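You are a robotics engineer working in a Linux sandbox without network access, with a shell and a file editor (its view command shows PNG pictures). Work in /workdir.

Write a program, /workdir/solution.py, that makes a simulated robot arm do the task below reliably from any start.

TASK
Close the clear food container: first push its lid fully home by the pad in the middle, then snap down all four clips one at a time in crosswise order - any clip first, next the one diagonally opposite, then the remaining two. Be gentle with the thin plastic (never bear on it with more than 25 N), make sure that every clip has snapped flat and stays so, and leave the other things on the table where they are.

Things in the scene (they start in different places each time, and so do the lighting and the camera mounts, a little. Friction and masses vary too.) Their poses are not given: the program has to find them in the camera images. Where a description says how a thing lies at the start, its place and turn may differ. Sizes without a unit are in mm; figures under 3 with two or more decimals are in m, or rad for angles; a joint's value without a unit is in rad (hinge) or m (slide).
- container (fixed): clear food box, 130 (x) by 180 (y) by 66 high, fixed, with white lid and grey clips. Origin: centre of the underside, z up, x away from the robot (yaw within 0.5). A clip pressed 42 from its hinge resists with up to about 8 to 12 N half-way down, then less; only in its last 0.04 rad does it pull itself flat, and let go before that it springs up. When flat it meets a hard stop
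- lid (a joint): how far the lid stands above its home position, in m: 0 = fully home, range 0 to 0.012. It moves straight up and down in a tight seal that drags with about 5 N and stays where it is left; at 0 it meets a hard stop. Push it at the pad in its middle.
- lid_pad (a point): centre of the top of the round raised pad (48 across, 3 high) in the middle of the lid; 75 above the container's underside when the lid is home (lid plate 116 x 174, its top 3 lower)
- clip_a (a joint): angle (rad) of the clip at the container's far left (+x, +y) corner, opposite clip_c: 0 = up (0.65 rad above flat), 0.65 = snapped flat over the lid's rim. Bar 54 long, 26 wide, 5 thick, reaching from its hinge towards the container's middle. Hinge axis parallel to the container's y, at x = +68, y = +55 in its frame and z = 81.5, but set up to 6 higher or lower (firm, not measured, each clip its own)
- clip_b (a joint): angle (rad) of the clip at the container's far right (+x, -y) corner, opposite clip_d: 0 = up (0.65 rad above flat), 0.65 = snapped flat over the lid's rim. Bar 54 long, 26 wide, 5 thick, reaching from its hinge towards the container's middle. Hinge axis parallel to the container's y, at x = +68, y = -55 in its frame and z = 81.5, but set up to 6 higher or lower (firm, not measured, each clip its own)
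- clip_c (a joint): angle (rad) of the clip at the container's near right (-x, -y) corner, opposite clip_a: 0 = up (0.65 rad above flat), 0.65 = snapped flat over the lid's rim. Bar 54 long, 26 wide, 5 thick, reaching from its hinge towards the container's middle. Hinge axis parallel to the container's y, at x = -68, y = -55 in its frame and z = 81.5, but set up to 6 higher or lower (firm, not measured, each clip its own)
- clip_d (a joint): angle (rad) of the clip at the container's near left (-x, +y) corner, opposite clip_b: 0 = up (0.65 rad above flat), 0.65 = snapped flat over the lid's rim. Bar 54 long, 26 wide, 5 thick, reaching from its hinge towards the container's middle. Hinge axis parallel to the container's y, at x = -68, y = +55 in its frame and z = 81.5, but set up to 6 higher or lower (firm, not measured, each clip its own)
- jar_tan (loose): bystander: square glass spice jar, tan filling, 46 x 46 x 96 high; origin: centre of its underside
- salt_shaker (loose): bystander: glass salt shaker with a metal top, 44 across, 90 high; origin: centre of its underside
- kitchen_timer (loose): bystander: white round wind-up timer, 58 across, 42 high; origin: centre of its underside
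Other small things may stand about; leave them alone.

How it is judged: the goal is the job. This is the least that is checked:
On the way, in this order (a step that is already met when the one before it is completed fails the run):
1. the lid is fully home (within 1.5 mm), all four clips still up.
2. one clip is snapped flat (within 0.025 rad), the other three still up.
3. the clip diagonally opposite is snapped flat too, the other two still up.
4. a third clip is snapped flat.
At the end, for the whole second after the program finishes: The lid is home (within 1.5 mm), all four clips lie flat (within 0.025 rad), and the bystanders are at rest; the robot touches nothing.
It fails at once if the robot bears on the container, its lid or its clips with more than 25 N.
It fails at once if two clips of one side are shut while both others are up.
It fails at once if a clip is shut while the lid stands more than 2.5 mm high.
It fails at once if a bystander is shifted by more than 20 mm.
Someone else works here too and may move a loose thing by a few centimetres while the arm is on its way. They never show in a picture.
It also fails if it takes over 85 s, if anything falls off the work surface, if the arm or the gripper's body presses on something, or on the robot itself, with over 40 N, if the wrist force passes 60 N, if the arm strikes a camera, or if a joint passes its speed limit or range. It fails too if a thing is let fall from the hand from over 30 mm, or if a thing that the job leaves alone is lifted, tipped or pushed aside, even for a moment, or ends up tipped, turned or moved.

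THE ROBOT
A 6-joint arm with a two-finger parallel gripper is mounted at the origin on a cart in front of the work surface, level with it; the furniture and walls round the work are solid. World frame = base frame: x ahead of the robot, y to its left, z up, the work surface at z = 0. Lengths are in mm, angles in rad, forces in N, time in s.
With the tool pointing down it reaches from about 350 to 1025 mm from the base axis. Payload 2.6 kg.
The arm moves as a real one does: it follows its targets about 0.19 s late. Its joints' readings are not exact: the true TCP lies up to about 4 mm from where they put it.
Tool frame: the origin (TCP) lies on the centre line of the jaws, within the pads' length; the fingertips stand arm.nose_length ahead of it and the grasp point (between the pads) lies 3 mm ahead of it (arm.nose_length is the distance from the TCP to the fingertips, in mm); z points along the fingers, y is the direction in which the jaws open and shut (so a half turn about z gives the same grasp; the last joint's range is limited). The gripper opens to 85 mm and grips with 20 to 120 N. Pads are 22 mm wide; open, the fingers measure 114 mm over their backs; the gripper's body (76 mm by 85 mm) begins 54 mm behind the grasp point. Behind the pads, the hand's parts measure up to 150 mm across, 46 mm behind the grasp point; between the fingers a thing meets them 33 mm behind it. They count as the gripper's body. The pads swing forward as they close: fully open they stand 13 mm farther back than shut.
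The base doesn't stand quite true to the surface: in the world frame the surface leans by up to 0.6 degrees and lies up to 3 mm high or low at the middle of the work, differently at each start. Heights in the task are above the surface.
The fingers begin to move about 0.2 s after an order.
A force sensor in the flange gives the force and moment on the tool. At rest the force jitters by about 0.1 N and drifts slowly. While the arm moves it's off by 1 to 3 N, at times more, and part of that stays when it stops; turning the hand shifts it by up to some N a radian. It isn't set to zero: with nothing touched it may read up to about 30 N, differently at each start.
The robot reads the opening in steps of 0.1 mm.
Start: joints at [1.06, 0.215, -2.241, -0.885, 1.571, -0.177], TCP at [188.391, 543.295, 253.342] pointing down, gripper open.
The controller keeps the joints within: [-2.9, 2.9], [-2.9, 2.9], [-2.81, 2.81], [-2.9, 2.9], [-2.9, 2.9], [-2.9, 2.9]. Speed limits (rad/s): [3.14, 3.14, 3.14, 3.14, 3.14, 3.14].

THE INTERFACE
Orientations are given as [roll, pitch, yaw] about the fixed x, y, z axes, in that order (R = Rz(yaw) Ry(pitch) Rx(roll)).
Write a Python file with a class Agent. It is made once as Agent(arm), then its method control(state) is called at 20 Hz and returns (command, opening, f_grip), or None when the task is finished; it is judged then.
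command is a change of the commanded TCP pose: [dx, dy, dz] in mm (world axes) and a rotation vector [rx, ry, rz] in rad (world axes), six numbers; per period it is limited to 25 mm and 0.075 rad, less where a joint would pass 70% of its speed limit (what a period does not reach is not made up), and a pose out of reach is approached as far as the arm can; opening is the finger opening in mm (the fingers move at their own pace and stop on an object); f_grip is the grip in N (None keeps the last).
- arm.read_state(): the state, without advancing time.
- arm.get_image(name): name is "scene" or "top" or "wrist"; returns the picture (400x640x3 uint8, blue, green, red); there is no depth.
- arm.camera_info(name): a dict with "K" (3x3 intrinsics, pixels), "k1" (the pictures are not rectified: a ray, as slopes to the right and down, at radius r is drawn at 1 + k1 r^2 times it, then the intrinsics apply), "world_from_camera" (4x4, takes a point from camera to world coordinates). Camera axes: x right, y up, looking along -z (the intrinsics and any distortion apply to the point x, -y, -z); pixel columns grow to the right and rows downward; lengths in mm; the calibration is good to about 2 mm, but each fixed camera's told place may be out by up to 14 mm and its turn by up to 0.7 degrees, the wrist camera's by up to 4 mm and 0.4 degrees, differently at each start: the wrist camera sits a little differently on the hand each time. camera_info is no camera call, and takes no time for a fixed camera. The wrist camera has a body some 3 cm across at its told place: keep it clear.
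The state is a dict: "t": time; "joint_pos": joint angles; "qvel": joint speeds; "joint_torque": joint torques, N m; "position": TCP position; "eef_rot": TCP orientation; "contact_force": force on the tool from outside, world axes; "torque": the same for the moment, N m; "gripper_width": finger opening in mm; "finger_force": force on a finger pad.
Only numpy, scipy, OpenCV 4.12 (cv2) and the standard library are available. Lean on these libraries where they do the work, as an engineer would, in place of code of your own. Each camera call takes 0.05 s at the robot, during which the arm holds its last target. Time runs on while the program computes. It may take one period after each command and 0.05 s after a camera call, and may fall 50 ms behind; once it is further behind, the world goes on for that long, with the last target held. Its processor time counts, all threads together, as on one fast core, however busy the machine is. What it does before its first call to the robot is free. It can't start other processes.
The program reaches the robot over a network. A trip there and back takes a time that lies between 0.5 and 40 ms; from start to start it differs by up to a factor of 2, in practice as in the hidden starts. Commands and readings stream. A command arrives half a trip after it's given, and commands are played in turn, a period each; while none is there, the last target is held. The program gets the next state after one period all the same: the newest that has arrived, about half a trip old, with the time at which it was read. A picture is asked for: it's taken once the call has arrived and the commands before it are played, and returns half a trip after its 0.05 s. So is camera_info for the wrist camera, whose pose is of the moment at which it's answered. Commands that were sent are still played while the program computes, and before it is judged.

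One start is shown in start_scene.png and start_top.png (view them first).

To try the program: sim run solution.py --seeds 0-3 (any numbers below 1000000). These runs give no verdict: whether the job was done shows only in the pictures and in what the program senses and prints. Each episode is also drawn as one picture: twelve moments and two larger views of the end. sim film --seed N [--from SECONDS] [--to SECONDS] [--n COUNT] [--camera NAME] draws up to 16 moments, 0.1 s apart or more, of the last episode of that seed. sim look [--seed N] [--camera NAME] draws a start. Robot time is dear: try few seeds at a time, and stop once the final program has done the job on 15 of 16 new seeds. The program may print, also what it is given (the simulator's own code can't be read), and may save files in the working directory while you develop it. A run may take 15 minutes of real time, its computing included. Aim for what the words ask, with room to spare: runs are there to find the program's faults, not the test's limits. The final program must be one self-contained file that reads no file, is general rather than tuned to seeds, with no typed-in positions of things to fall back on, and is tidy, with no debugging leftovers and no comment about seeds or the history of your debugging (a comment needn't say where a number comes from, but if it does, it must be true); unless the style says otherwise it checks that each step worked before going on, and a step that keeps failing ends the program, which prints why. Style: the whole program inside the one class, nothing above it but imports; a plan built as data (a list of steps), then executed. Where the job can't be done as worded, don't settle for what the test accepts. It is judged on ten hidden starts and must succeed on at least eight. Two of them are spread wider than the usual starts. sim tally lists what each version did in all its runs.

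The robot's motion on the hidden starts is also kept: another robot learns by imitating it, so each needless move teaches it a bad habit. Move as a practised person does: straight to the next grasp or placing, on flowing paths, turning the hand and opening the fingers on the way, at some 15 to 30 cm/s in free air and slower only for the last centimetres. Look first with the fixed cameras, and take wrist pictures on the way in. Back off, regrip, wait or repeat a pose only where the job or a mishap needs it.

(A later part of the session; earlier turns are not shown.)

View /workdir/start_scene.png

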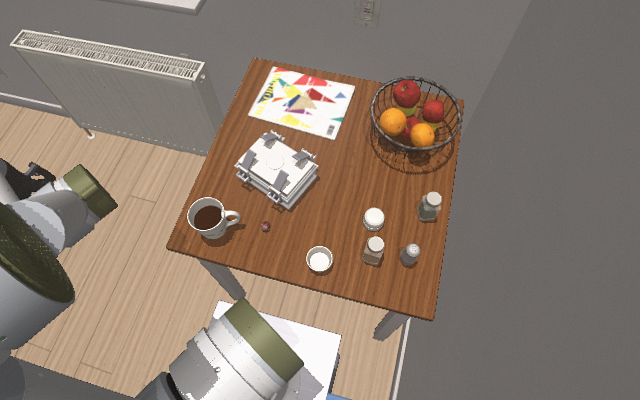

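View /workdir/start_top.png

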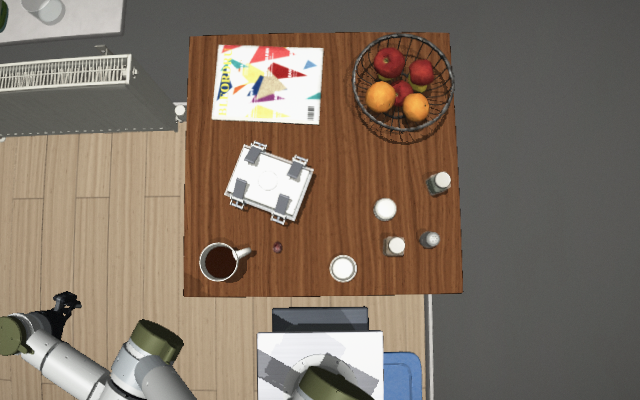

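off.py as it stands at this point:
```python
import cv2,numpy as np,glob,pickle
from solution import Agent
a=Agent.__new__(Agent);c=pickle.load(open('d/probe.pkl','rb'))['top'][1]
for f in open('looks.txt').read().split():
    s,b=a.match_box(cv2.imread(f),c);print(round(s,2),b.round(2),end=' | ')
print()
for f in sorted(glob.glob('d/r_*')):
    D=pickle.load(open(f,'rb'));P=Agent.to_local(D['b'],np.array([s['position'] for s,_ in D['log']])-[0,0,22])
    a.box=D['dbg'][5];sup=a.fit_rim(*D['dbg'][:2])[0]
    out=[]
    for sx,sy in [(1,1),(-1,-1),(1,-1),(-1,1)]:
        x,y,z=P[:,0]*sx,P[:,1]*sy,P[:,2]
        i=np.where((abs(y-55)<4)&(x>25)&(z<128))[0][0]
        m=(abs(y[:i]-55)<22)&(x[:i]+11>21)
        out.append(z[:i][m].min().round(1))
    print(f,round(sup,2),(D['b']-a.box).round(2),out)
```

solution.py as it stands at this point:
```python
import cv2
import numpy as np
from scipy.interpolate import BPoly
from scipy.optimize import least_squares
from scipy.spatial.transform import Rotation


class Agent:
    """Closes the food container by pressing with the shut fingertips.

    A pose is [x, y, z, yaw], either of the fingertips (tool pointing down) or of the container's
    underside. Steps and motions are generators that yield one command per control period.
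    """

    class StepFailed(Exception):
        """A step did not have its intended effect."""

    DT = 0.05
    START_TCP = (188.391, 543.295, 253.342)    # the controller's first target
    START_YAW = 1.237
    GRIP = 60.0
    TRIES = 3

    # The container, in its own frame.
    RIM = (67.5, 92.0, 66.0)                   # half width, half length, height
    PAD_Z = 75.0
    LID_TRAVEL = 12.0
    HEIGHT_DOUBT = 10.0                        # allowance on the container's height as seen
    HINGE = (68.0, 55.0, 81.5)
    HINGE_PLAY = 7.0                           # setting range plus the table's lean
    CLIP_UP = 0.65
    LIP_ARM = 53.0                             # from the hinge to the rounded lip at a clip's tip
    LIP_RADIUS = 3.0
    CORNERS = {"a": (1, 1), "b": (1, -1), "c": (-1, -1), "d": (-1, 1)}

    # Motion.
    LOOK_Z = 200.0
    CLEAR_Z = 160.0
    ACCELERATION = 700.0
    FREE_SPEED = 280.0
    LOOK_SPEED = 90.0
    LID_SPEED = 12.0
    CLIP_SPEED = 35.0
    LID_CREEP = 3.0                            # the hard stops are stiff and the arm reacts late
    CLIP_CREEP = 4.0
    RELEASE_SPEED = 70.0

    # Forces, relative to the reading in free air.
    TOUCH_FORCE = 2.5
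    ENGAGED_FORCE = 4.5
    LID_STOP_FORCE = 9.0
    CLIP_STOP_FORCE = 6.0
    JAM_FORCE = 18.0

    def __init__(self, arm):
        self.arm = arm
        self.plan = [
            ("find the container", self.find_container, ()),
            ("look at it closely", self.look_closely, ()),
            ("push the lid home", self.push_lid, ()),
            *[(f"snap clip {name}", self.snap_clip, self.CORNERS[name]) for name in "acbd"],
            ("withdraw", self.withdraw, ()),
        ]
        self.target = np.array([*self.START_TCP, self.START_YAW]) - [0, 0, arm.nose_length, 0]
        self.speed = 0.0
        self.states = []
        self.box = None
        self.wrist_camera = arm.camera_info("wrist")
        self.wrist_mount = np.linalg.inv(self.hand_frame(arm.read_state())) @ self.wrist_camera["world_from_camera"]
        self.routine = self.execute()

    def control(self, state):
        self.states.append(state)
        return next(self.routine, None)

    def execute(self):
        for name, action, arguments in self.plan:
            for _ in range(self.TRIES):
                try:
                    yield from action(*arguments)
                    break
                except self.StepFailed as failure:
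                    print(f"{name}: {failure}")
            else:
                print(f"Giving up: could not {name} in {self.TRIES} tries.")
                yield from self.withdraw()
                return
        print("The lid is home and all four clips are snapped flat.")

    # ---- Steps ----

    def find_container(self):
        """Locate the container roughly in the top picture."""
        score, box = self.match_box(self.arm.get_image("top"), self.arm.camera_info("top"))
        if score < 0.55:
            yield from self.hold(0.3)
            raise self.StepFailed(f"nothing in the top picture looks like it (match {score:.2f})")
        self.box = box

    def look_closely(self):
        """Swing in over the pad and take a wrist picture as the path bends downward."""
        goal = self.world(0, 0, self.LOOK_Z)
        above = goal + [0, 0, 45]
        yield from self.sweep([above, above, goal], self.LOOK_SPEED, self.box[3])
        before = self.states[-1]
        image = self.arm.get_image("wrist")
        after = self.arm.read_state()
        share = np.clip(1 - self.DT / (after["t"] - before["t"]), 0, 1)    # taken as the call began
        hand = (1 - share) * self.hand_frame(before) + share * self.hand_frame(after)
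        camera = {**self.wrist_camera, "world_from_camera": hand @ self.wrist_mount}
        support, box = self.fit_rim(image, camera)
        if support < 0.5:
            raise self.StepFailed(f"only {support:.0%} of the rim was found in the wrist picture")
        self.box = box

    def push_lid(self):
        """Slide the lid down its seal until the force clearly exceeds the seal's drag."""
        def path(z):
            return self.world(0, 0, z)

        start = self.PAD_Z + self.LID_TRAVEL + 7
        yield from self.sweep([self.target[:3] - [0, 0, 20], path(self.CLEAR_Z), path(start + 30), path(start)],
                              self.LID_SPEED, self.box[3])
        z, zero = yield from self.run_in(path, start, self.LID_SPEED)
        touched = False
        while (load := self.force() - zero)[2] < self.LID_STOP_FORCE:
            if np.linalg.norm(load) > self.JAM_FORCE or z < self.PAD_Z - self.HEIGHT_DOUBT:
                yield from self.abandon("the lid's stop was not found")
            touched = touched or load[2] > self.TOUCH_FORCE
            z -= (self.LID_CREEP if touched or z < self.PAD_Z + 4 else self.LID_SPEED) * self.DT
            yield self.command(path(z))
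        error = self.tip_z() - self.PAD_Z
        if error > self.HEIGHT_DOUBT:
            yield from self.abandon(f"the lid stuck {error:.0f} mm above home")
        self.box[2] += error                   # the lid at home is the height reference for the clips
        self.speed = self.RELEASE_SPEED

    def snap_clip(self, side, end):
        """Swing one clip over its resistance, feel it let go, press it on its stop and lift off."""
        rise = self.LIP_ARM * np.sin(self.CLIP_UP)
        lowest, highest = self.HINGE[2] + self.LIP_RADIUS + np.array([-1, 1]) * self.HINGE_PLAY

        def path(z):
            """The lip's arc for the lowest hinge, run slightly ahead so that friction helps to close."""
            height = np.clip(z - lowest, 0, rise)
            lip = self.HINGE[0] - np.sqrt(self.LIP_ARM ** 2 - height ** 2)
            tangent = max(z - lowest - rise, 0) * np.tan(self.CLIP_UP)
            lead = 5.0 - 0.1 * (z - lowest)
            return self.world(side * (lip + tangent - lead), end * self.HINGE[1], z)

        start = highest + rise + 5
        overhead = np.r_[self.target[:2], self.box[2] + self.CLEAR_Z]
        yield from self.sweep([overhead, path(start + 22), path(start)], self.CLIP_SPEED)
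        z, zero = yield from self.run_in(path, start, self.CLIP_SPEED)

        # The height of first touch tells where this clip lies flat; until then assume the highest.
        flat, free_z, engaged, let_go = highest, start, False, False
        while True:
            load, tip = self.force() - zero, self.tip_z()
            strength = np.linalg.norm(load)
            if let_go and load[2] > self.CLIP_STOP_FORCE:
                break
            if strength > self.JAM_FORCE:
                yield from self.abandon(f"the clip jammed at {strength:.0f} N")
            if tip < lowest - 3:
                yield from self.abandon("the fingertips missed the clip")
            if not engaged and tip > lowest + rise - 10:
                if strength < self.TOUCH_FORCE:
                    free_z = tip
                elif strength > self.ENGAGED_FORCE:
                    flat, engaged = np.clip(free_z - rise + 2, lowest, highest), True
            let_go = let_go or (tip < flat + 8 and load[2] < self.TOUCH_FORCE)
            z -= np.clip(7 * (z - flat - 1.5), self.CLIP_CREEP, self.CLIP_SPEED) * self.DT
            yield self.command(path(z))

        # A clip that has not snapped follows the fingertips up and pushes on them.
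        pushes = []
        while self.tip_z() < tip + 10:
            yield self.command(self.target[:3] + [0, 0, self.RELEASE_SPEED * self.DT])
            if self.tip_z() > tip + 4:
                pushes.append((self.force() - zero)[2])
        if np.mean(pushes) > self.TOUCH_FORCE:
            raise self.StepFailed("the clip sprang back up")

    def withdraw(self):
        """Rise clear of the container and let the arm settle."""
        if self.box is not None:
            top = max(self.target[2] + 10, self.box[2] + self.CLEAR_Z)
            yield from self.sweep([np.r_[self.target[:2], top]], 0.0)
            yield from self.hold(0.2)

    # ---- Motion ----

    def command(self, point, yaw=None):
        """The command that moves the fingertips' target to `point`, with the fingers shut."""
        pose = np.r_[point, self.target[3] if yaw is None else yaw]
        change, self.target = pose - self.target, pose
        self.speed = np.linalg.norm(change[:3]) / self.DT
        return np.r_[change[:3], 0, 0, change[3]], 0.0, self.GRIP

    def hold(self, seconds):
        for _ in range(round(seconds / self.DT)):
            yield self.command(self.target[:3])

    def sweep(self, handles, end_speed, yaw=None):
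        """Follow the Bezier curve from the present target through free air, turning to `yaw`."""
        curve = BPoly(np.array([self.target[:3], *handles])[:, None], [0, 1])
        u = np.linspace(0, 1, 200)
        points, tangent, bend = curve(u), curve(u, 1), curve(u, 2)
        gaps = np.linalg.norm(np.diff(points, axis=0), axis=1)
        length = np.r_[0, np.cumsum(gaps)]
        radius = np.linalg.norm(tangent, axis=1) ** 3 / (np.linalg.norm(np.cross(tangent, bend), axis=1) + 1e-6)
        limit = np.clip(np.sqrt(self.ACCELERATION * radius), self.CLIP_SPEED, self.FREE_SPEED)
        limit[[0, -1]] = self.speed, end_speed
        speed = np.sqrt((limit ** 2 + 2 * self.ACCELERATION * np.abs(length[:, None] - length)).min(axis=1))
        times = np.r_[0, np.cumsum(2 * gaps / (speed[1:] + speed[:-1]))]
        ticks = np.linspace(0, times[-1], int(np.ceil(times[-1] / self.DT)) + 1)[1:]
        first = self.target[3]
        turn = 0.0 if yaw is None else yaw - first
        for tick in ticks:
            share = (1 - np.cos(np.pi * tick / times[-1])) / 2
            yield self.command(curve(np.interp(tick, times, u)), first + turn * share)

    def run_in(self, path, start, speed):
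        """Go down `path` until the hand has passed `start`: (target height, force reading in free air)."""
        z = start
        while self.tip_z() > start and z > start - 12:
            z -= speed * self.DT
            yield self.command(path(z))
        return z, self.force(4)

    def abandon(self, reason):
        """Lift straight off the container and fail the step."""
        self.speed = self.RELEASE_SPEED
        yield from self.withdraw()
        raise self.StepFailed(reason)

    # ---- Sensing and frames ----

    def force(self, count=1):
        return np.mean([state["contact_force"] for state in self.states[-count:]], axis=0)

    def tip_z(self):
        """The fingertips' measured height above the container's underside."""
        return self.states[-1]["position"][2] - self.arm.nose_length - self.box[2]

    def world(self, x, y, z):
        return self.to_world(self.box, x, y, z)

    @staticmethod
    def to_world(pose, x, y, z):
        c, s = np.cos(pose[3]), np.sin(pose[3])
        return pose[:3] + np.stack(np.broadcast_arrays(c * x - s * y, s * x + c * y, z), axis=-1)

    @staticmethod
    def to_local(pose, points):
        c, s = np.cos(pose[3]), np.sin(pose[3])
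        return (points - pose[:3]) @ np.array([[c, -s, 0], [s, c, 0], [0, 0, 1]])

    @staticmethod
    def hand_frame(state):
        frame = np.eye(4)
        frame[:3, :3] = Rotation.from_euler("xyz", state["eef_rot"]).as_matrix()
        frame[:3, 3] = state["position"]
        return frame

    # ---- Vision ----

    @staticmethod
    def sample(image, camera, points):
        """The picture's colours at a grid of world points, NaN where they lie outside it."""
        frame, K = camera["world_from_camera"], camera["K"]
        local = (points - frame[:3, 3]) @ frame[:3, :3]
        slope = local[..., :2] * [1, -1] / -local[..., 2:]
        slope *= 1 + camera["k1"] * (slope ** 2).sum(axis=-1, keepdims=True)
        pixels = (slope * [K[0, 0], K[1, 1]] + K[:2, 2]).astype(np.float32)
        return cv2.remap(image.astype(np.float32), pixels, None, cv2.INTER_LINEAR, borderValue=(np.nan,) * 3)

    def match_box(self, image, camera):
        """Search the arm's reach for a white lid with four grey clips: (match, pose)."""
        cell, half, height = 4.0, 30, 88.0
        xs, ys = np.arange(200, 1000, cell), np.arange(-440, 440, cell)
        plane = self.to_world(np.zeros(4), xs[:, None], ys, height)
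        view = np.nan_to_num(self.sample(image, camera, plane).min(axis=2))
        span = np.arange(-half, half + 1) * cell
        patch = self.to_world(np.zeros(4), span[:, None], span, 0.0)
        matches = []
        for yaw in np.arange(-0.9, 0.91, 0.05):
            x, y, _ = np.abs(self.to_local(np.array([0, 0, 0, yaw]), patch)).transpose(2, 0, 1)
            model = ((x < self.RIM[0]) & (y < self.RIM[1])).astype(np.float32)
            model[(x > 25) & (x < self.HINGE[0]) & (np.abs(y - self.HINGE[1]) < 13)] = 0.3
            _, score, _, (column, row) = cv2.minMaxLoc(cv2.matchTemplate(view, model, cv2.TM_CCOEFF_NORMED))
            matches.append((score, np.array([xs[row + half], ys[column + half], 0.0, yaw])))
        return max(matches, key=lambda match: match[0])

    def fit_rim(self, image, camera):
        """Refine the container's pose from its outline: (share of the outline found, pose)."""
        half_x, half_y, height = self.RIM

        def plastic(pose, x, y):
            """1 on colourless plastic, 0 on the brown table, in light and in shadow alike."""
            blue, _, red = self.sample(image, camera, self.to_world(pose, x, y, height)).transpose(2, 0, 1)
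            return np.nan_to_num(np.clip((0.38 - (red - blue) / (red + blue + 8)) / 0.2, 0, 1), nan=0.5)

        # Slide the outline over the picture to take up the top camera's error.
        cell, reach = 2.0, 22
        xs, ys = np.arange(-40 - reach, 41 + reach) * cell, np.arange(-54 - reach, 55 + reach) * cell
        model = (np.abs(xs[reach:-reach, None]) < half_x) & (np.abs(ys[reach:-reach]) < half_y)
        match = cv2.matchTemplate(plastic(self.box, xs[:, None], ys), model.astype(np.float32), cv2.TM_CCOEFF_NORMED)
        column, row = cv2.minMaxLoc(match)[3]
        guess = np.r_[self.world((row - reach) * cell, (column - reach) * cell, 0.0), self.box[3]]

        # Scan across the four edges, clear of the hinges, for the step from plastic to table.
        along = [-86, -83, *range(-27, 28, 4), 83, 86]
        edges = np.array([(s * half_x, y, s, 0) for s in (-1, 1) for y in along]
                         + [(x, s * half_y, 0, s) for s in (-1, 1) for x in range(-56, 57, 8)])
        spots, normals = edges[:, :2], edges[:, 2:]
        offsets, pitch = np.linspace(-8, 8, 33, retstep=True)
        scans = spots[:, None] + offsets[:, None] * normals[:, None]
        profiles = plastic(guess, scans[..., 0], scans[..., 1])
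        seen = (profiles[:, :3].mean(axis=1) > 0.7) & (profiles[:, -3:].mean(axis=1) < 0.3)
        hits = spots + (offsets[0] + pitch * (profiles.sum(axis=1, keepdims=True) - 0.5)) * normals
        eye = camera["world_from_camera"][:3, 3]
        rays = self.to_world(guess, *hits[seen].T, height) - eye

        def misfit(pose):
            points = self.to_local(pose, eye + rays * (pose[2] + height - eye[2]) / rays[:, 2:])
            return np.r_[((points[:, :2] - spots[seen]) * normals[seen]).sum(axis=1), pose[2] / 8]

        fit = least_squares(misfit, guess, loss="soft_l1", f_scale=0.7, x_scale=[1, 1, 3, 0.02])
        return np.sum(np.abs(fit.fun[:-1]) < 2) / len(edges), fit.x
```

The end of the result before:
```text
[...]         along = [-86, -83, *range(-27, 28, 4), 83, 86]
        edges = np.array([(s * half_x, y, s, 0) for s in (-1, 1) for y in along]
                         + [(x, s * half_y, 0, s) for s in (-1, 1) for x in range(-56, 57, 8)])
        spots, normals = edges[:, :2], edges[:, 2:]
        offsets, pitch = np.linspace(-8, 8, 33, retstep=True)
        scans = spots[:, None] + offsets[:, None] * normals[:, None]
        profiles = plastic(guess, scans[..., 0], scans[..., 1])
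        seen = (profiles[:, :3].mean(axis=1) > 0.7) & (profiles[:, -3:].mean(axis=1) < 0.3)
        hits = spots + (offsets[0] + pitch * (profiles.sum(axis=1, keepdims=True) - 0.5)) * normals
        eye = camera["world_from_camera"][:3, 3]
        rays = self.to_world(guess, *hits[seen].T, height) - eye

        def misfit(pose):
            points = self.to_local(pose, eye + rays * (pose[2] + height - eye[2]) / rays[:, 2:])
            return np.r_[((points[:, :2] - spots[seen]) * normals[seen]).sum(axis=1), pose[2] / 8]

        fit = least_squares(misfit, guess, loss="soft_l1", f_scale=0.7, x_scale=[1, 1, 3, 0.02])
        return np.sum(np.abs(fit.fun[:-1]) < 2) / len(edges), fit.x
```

```bash
cd /workdir; python3 -c "
import cv2,numpy as np
F=open('looks.txt').read().split()
I=[cv2.resize(cv2.imread(F[i])[10:310,150:490],None,fx=1.4,fy=1.4) for i in (0,3,8,9,12,13,14,15)]
cv2.imwrite('m.png',np.vstack([np.hstack(I[:4]),np.hstack(I[4:])]))"
```

View /workdir/m.png

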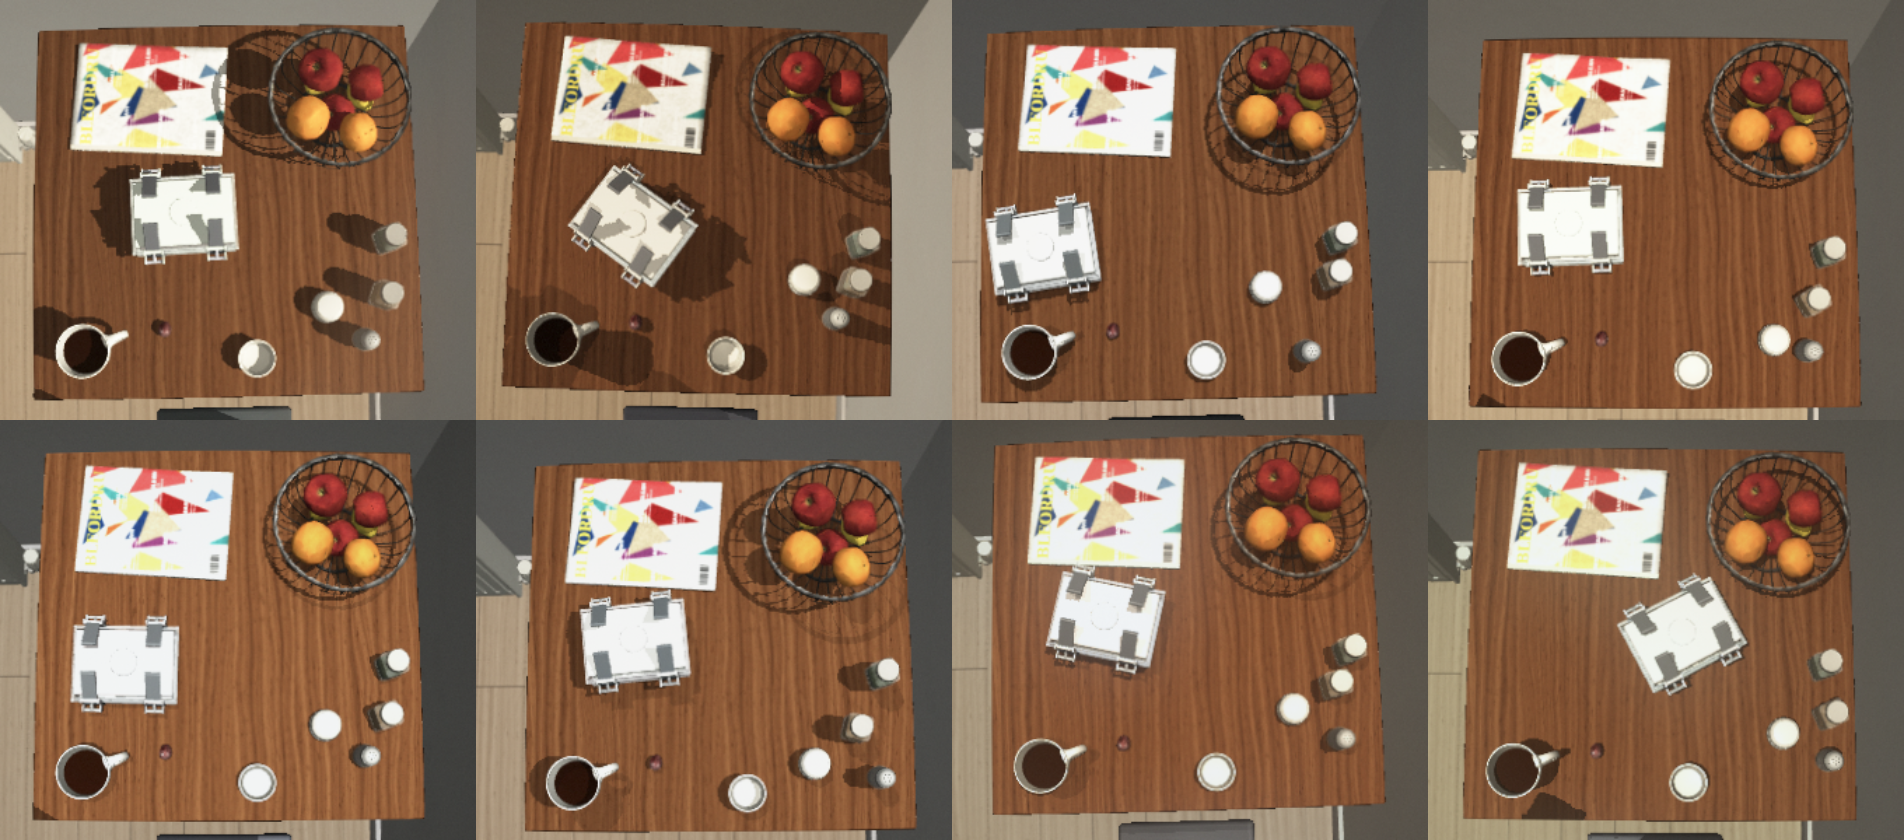

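```bash
cd /workdir; cat > off2.py <<'E'
import cv2,numpy as np,pickle,time
from solution import Agent
a=Agent.__new__(Agent);c=pickle.load(open('d/probe.pkl','rb'))['top'][1]
def run(im,half):
    cell=4.;xs, ys = np.arange(200, 1000, cell), np.arange(-440, 440, cell)
    view=np.nan_to_num(a.sample(im,c,a.to_world(np.zeros(4), xs[:, None], ys, 88.)).min(axis=2))
    span=np.arange(-half,half+1)*cell;patch=a.to_world(np.zeros(4),span[:,None],span,0.);M=[]
    for yaw in np.arange(-.9,.91,.05):
        x,y,_=np.abs(a.to_local(np.array([0,0,0,yaw]),patch)).transpose(2,0,1)
        m=((x<67.5)&(y<92)).astype('f4');m[(x>25)&(x<68)&(abs(y-55)<13)]=.3
        M.append(cv2.matchTemplate(view,m,cv2.TM_CCOEFF_NORMED))
    M=np.array(M);k,r,cc=np.unravel_index(M.argmax(),M.shape);s=M.max();M=M.max(0);M[max(r-15,0):r+15,max(cc-15,0):cc+15]=0
    return '%.2f/%.2f (%d %d %.2f)'%(s,M.max(),xs[r+half],ys[cc+half],-.9+.05*k)
for f in open('looks.txt').read().split():
    im=cv2.imread(f);print([run(im,h) for h in (30,27,25)])
E
python3 off2.py
sed 's/        support, box = self.fit_rim(image, camera)/&; self.dbg=(image,camera,0,0,0,self.box); print(support, (box-self.box).round(2))/' solution.py | cat - tail.py > dev.py; rm d/r_*; sim run dev.py --seeds 23,28,34,35
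cat > ov.py <<'E'
import cv2,numpy as np,pickle,glob
from solution import Agent
R=[]
for f in sorted(glob.glob('d/r_*')):
    D=pickle.load(open(f,'rb'));im,c=D['dbg'][:2];im=im.copy()
    P=Agent.to_world(D['b'],np.array([1,1,-1,-1])*67.5,np.array([1,-1,-1,1])*92,66.)
    T=c['world_from_camera'];q=(P-T[:3,3])@T[:3,:3];s=q[:,:2]*[1,-1]/-q[:,2:];uv=s*c['K'][0,0]+c['K'][:2,2]
    cv2.polylines(im,[uv.round().astype('i4')],True,(0,255,0));R.append(np.hstack([im,D['end'],D['scene'][0]]))
cv2.imwrite('m.png',np.vstack(R))
E
python3 ov.py
```

View /workdir/m.png

```text
['0.79/0.48 (572 92 0.05)', '0.84/0.46 (576 92 0.05)', '0.82/0.47 (580 92 0.05)']
['0.86/0.52 (548 96 -0.50)', '0.86/0.49 (552 100 -0.50)', '0.85/0.53 (552 100 -0.50)']
['0.91/0.51 (500 84 0.30)', '0.90/0.49 (500 84 0.30)', '0.88/0.52 (500 84 0.30)']
['0.89/0.53 (560 140 -0.65)', '0.87/0.49 (560 140 -0.65)', '0.86/0.51 (560 140 -0.60)']
['0.85/0.50 (588 -28 0.20)', '0.88/0.50 (588 -28 0.20)', '0.88/0.50 (592 -28 0.15)']
['0.90/0.53 (532 16 -0.05)', '0.88/0.51 (532 16 -0.05)', '0.86/0.53 (532 16 -0.05)']
['0.91/0.52 (532 -4 -0.20)', '0.90/0.50 (532 -4 -0.20)', '0.88/0.53 (532 -4 -0.20)']
['0.91/0.53 (556 4 0.05)', '0.89/0.52 (556 4 0.05)', '0.87/0.52 (556 4 0.05)']
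['0.86/0.53 (520 256 0.15)', '0.86/0.53 (520 256 0.15)', '0.85/0.52 (520 256 0.15)']
['0.85/0.52 (556 164 0.00)', '0.88/0.52 (560 164 0.00)', '0.87/0.52 (560 164 0.00)']
['0.86/0.52 (580 -8 -0.30)', '0.88/0.48 (580 -8 -0.30)', '0.86/0.51 (580 -8 -0.30)']
['0.91/0.52 (512 -36 -0.30)', '0.90/0.49 (512 -36 -0.30)', '0.88/0.52 (512 -36 -0.30)']
['0.90/0.51 (528 196 -0.05)', '0.88/0.49 (528 196 -0.05)', '0.86/0.51 (528 196 -0.05)']
['0.73/0.49 (564 136 0.10)', '0.78/0.48 (564 136 0.10)', '0.82/0.51 (564 136 0.10)']
['0.70/0.51 (604 148 -0.20)', '0.74/0.46 (604 148 -0.20)', '0.78/0.48 (604 148 -0.20)']
['0.82/0.52 (580 -32 0.50)', '0.84/0.48 (580 -32 0.50)', '0.85/0.52 (580 -32 0.50)']
['0.91/0.52 (524 -24 -0.30)', '0.90/0.49 (524 -24 -0.30)', '0.88/0.52 (524 -24 -0.30)']
['0.91/0.51 (520 148 0.25)', '0.90/0.50 (520 148 0.25)', '0.89/0.52 (520 148 0.25)']
['0.91/0.52 (532 100 0.10)', '0.90/0.51 (532 100 0.10)', '0.88/0.53 (532 100 0.10)']
['0.90/0.50 (560 -20 -0.40)', '0.89/0.48 (560 -20 -0.40)', '0.87/0.50 (560 -20 -0.40)']
seed 23: ran (23.79 s)
  peaks (forces smoothed over 0.04 s; joint_speed as a share of its limit): {'wrist_N': 13.32, 'joint_speed': 0.25}
  printed:
    0.9848484848484849 [ 1.2   7.83  4.62 -0.01]
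    The lid is home and all four clips are snapped flat.
    d/r_533_111.pkl [533.2  111.83   1.33  -0.61]
seed 28: ran (21.65 s)
  peaks (forces smoothed over 0.04 s; joint_speed as a share of its limit): {'wrist_N': 12.51, 'joint_speed': 0.24}
  printed:
    0.9696969696969697 [ 1.154e+01 -1.006e+01  5.900e-01 -1.000e-02]
    The lid is home and all four clips are snapped flat.
    d/r_511_225.pkl [5.1154e+02 2.2594e+02 2.2100e+00 1.4000e-01]
seed 34: ran (22.65 s)
  peaks (forces smoothed over 0.04 s; joint_speed as a share of its limit): {'wrist_N': 13.35, 'joint_speed': 0.21}
  printed:
    0.9848484848484849 [10.22 17.29 -3.52  0.02]
    The lid is home and all four clips are snapped flat.
    d/r_582_129.pkl [ 5.8222e+02  1.2929e+02 -3.7500e+00 -2.3000e-01]
seed 35: ran (22.62 s)
  peaks (forces smoothed over 0.04 s; joint_speed as a share of its limit): {'wrist_N': 13.77, 'joint_speed': 0.23}
  printed:
    1.0 [ 4.79  3.01 -3.14  0.  ]
    The lid is home and all four clips are snapped flat.
    d/r_568_-44.pkl [ 5.6879e+02 -4.4990e+01 -8.2000e-01  5.0000e-01]
seed 23 drawn, picture: /workdir/pics/film_19_23.png
seed 28 drawn, picture: /workdir/pics/film_19_28.png
seed 34 drawn, picture: /workdir/pics/film_19_34.png
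seed 35 drawn, picture: /workdir/pics/film_19_35.png
4 run
```

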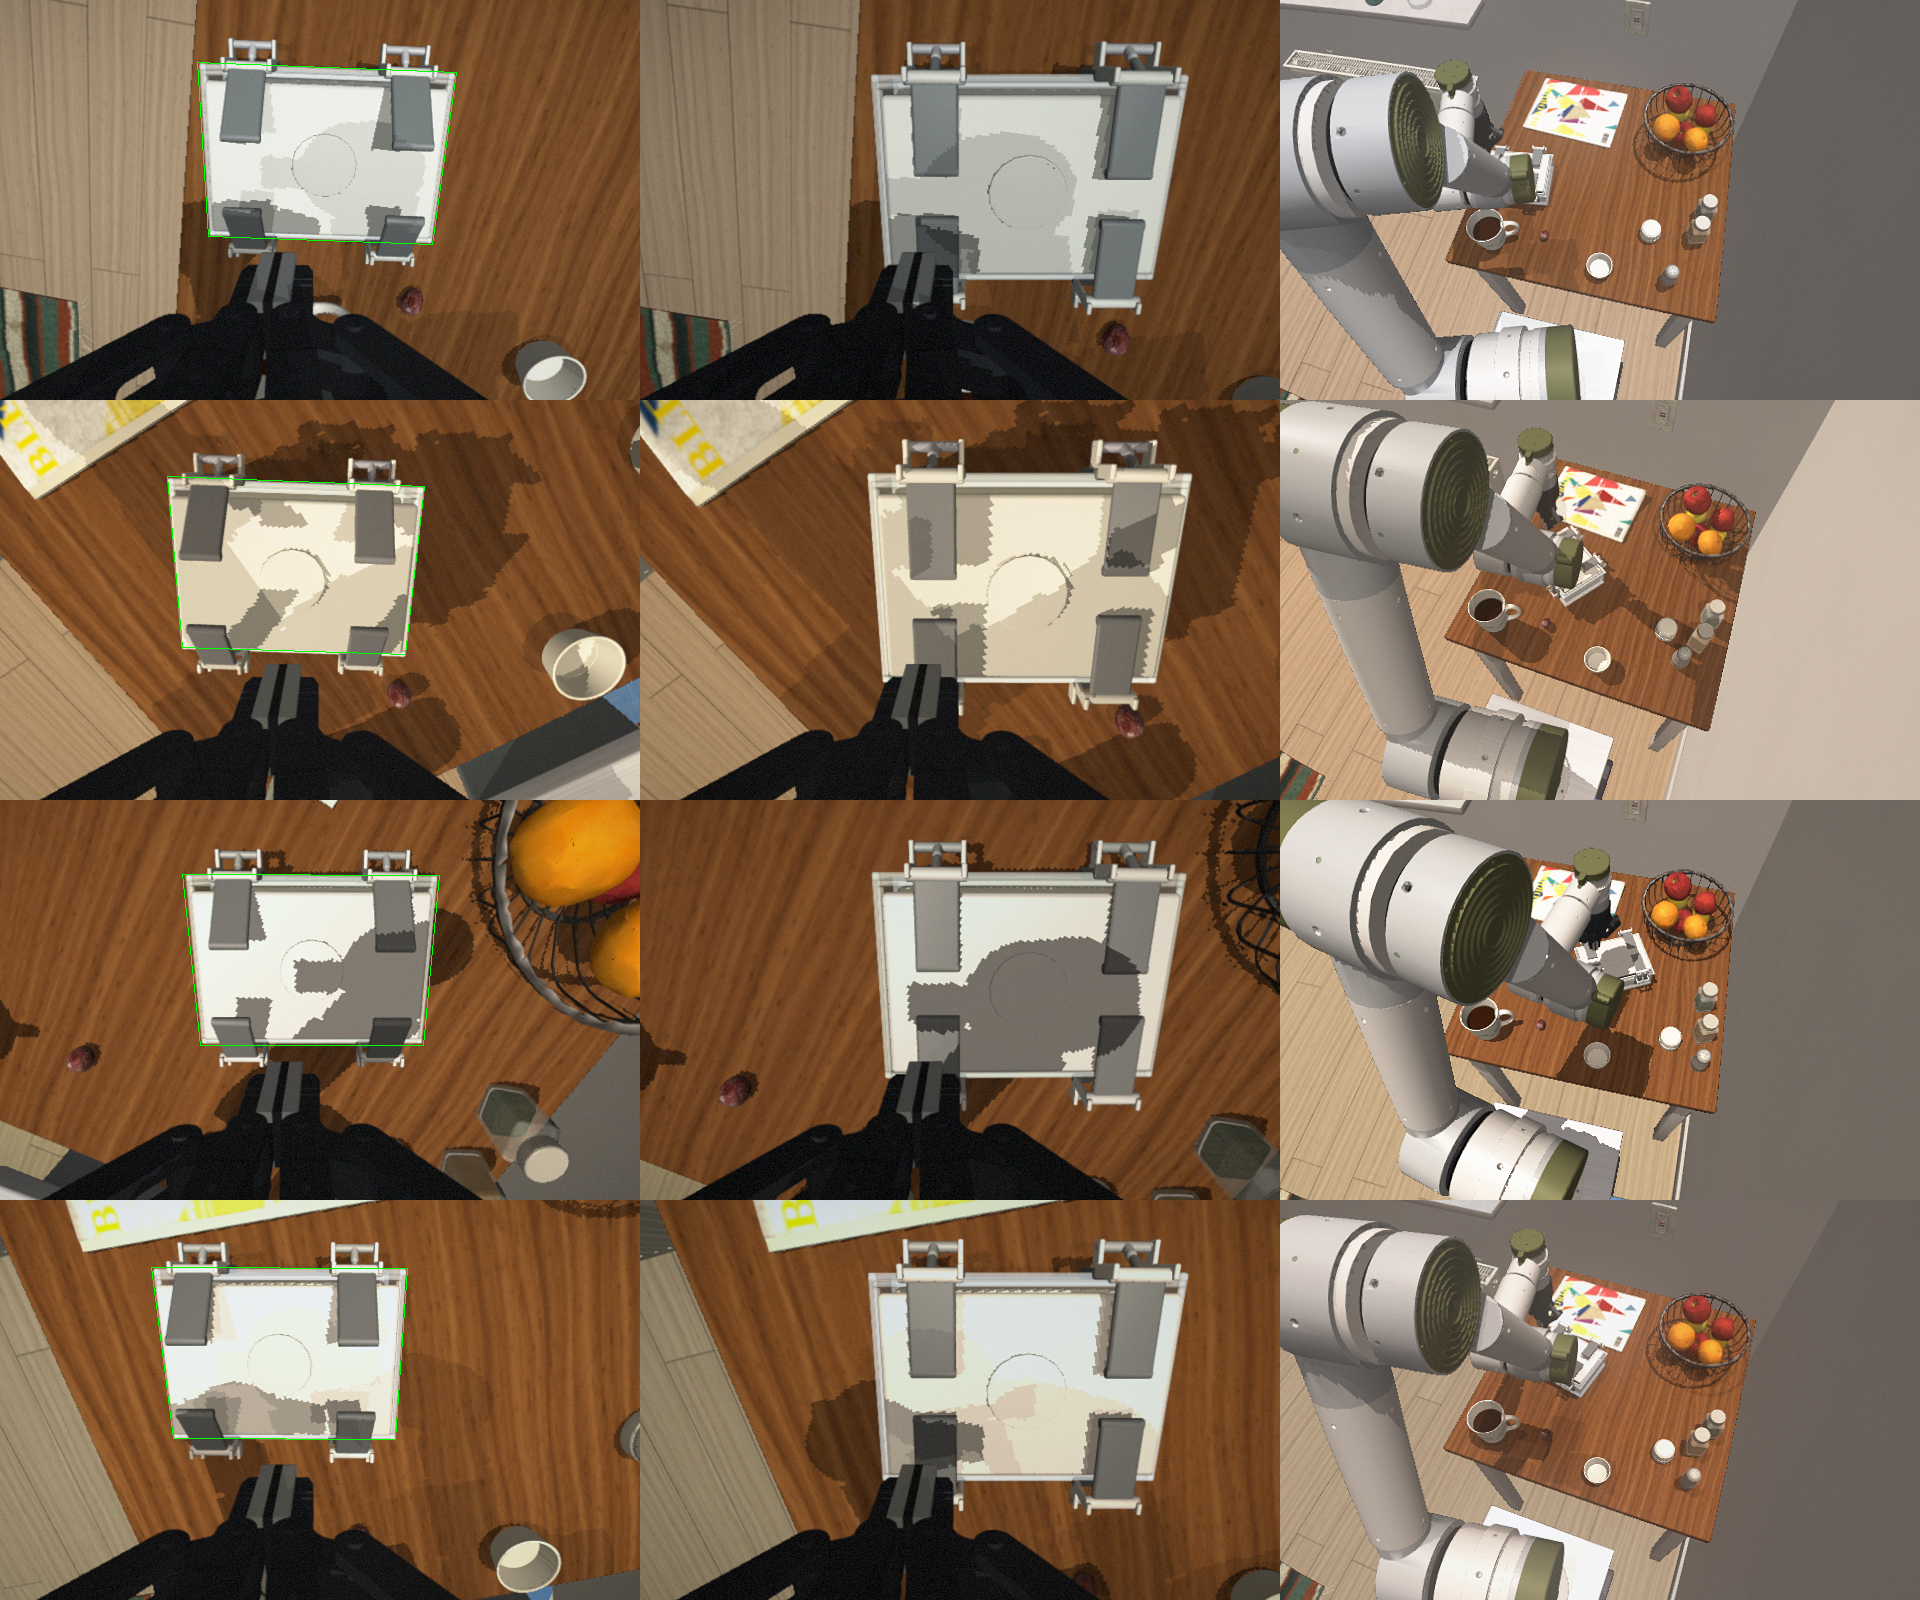

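```bash
cd /workdir; sed -i 's/cell, half, height = 4.0, 30, 88.0/cell, half, height = 4.0, 27, 88.0/' solution.py; sim run solution.py --seeds 100-107 | tee r1.txt
cat > ends.py <<'E'
import cv2,numpy as np,sys,re
F=re.findall(r'picture: (\S+)',open(sys.argv[1]).read())
I=[cv2.resize(cv2.imread(f)[675:],None,fx=.8,fy=.8,interpolation=cv2.INTER_AREA) for f in F]
cv2.imwrite('m.png',np.vstack([np.hstack(I[i:i+2]) for i in range(0,len(I),2)]))
E
python3 ends.py r1.txt
```

View /workdir/m.png

```text
seed 100: ran (24.27 s)
  peaks (forces smoothed over 0.04 s; joint_speed as a share of its limit): {'wrist_N': 12.58, 'joint_speed': 0.25}
  printed:
    The lid is home and all four clips are snapped flat.
seed 101: ran (23.05 s)
  peaks (forces smoothed over 0.04 s; joint_speed as a share of its limit): {'wrist_N': 13.58, 'joint_speed': 0.23}
  printed:
    The lid is home and all four clips are snapped flat.
seed 102: ran (21.85 s)
  peaks (forces smoothed over 0.04 s; joint_speed as a share of its limit): {'wrist_N': 13.1, 'joint_speed': 0.29}
  printed:
    The lid is home and all four clips are snapped flat.
seed 103: ran (24.78 s)
  peaks (forces smoothed over 0.04 s; joint_speed as a share of its limit): {'wrist_N': 13.95, 'joint_speed': 0.24}
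  printed:
    The lid is home and all four clips are snapped flat.
seed 104: ran (24.27 s)
  peaks (forces smoothed over 0.04 s; joint_speed as a share of its limit): {'wrist_N': 13.73, 'joint_speed': 0.23}
  printed:
    The lid is home and all four clips are snapped flat.
seed 105: ran (22.56 s)
  peaks (forces smoothed over 0.04 s; joint_speed as a share of its limit): {'wrist_N': 13.84, 'joint_speed': 0.29}
  printed:
    The lid is home and all four clips are snapped flat.
seed 106: ran (5.54 s)
  peaks (forces smoothed over 0.04 s; joint_speed as a share of its limit): {'wrist_N': 3.63, 'joint_speed': 0.19}
  printed:
    look at it closely: only 42% of the rim was found in the wrist picture
    look at it closely: only 39% of the rim was found in the wrist picture
    look at it closely: only 42% of the rim was found in the wrist picture
    Giving up: could not look at it closely in 3 tries.
seed 107: ran (23.27 s)
  peaks (forces smoothed over 0.04 s; joint_speed as a share of its limit): {'wrist_N': 13.8, 'joint_speed': 0.28}
  printed:
    The lid is home and all four clips are snapped flat.
seed 100 drawn, picture: /workdir/pics/film_27_100.png
seed 101 drawn, picture: /workdir/pics/film_27_101.png
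seed 102 drawn, picture: /workdir/pics/film_27_102.png
seed 103 drawn, picture: /workdir/pics/film_27_103.png
seed 104 drawn, picture: /workdir/pics/film_27_104.png
seed 105 drawn, picture: /workdir/pics/film_27_105.png
seed 106 drawn, picture: /workdir/pics/film_27_106.png
seed 107 drawn, picture: /workdir/pics/film_27_107.png
8 run
```

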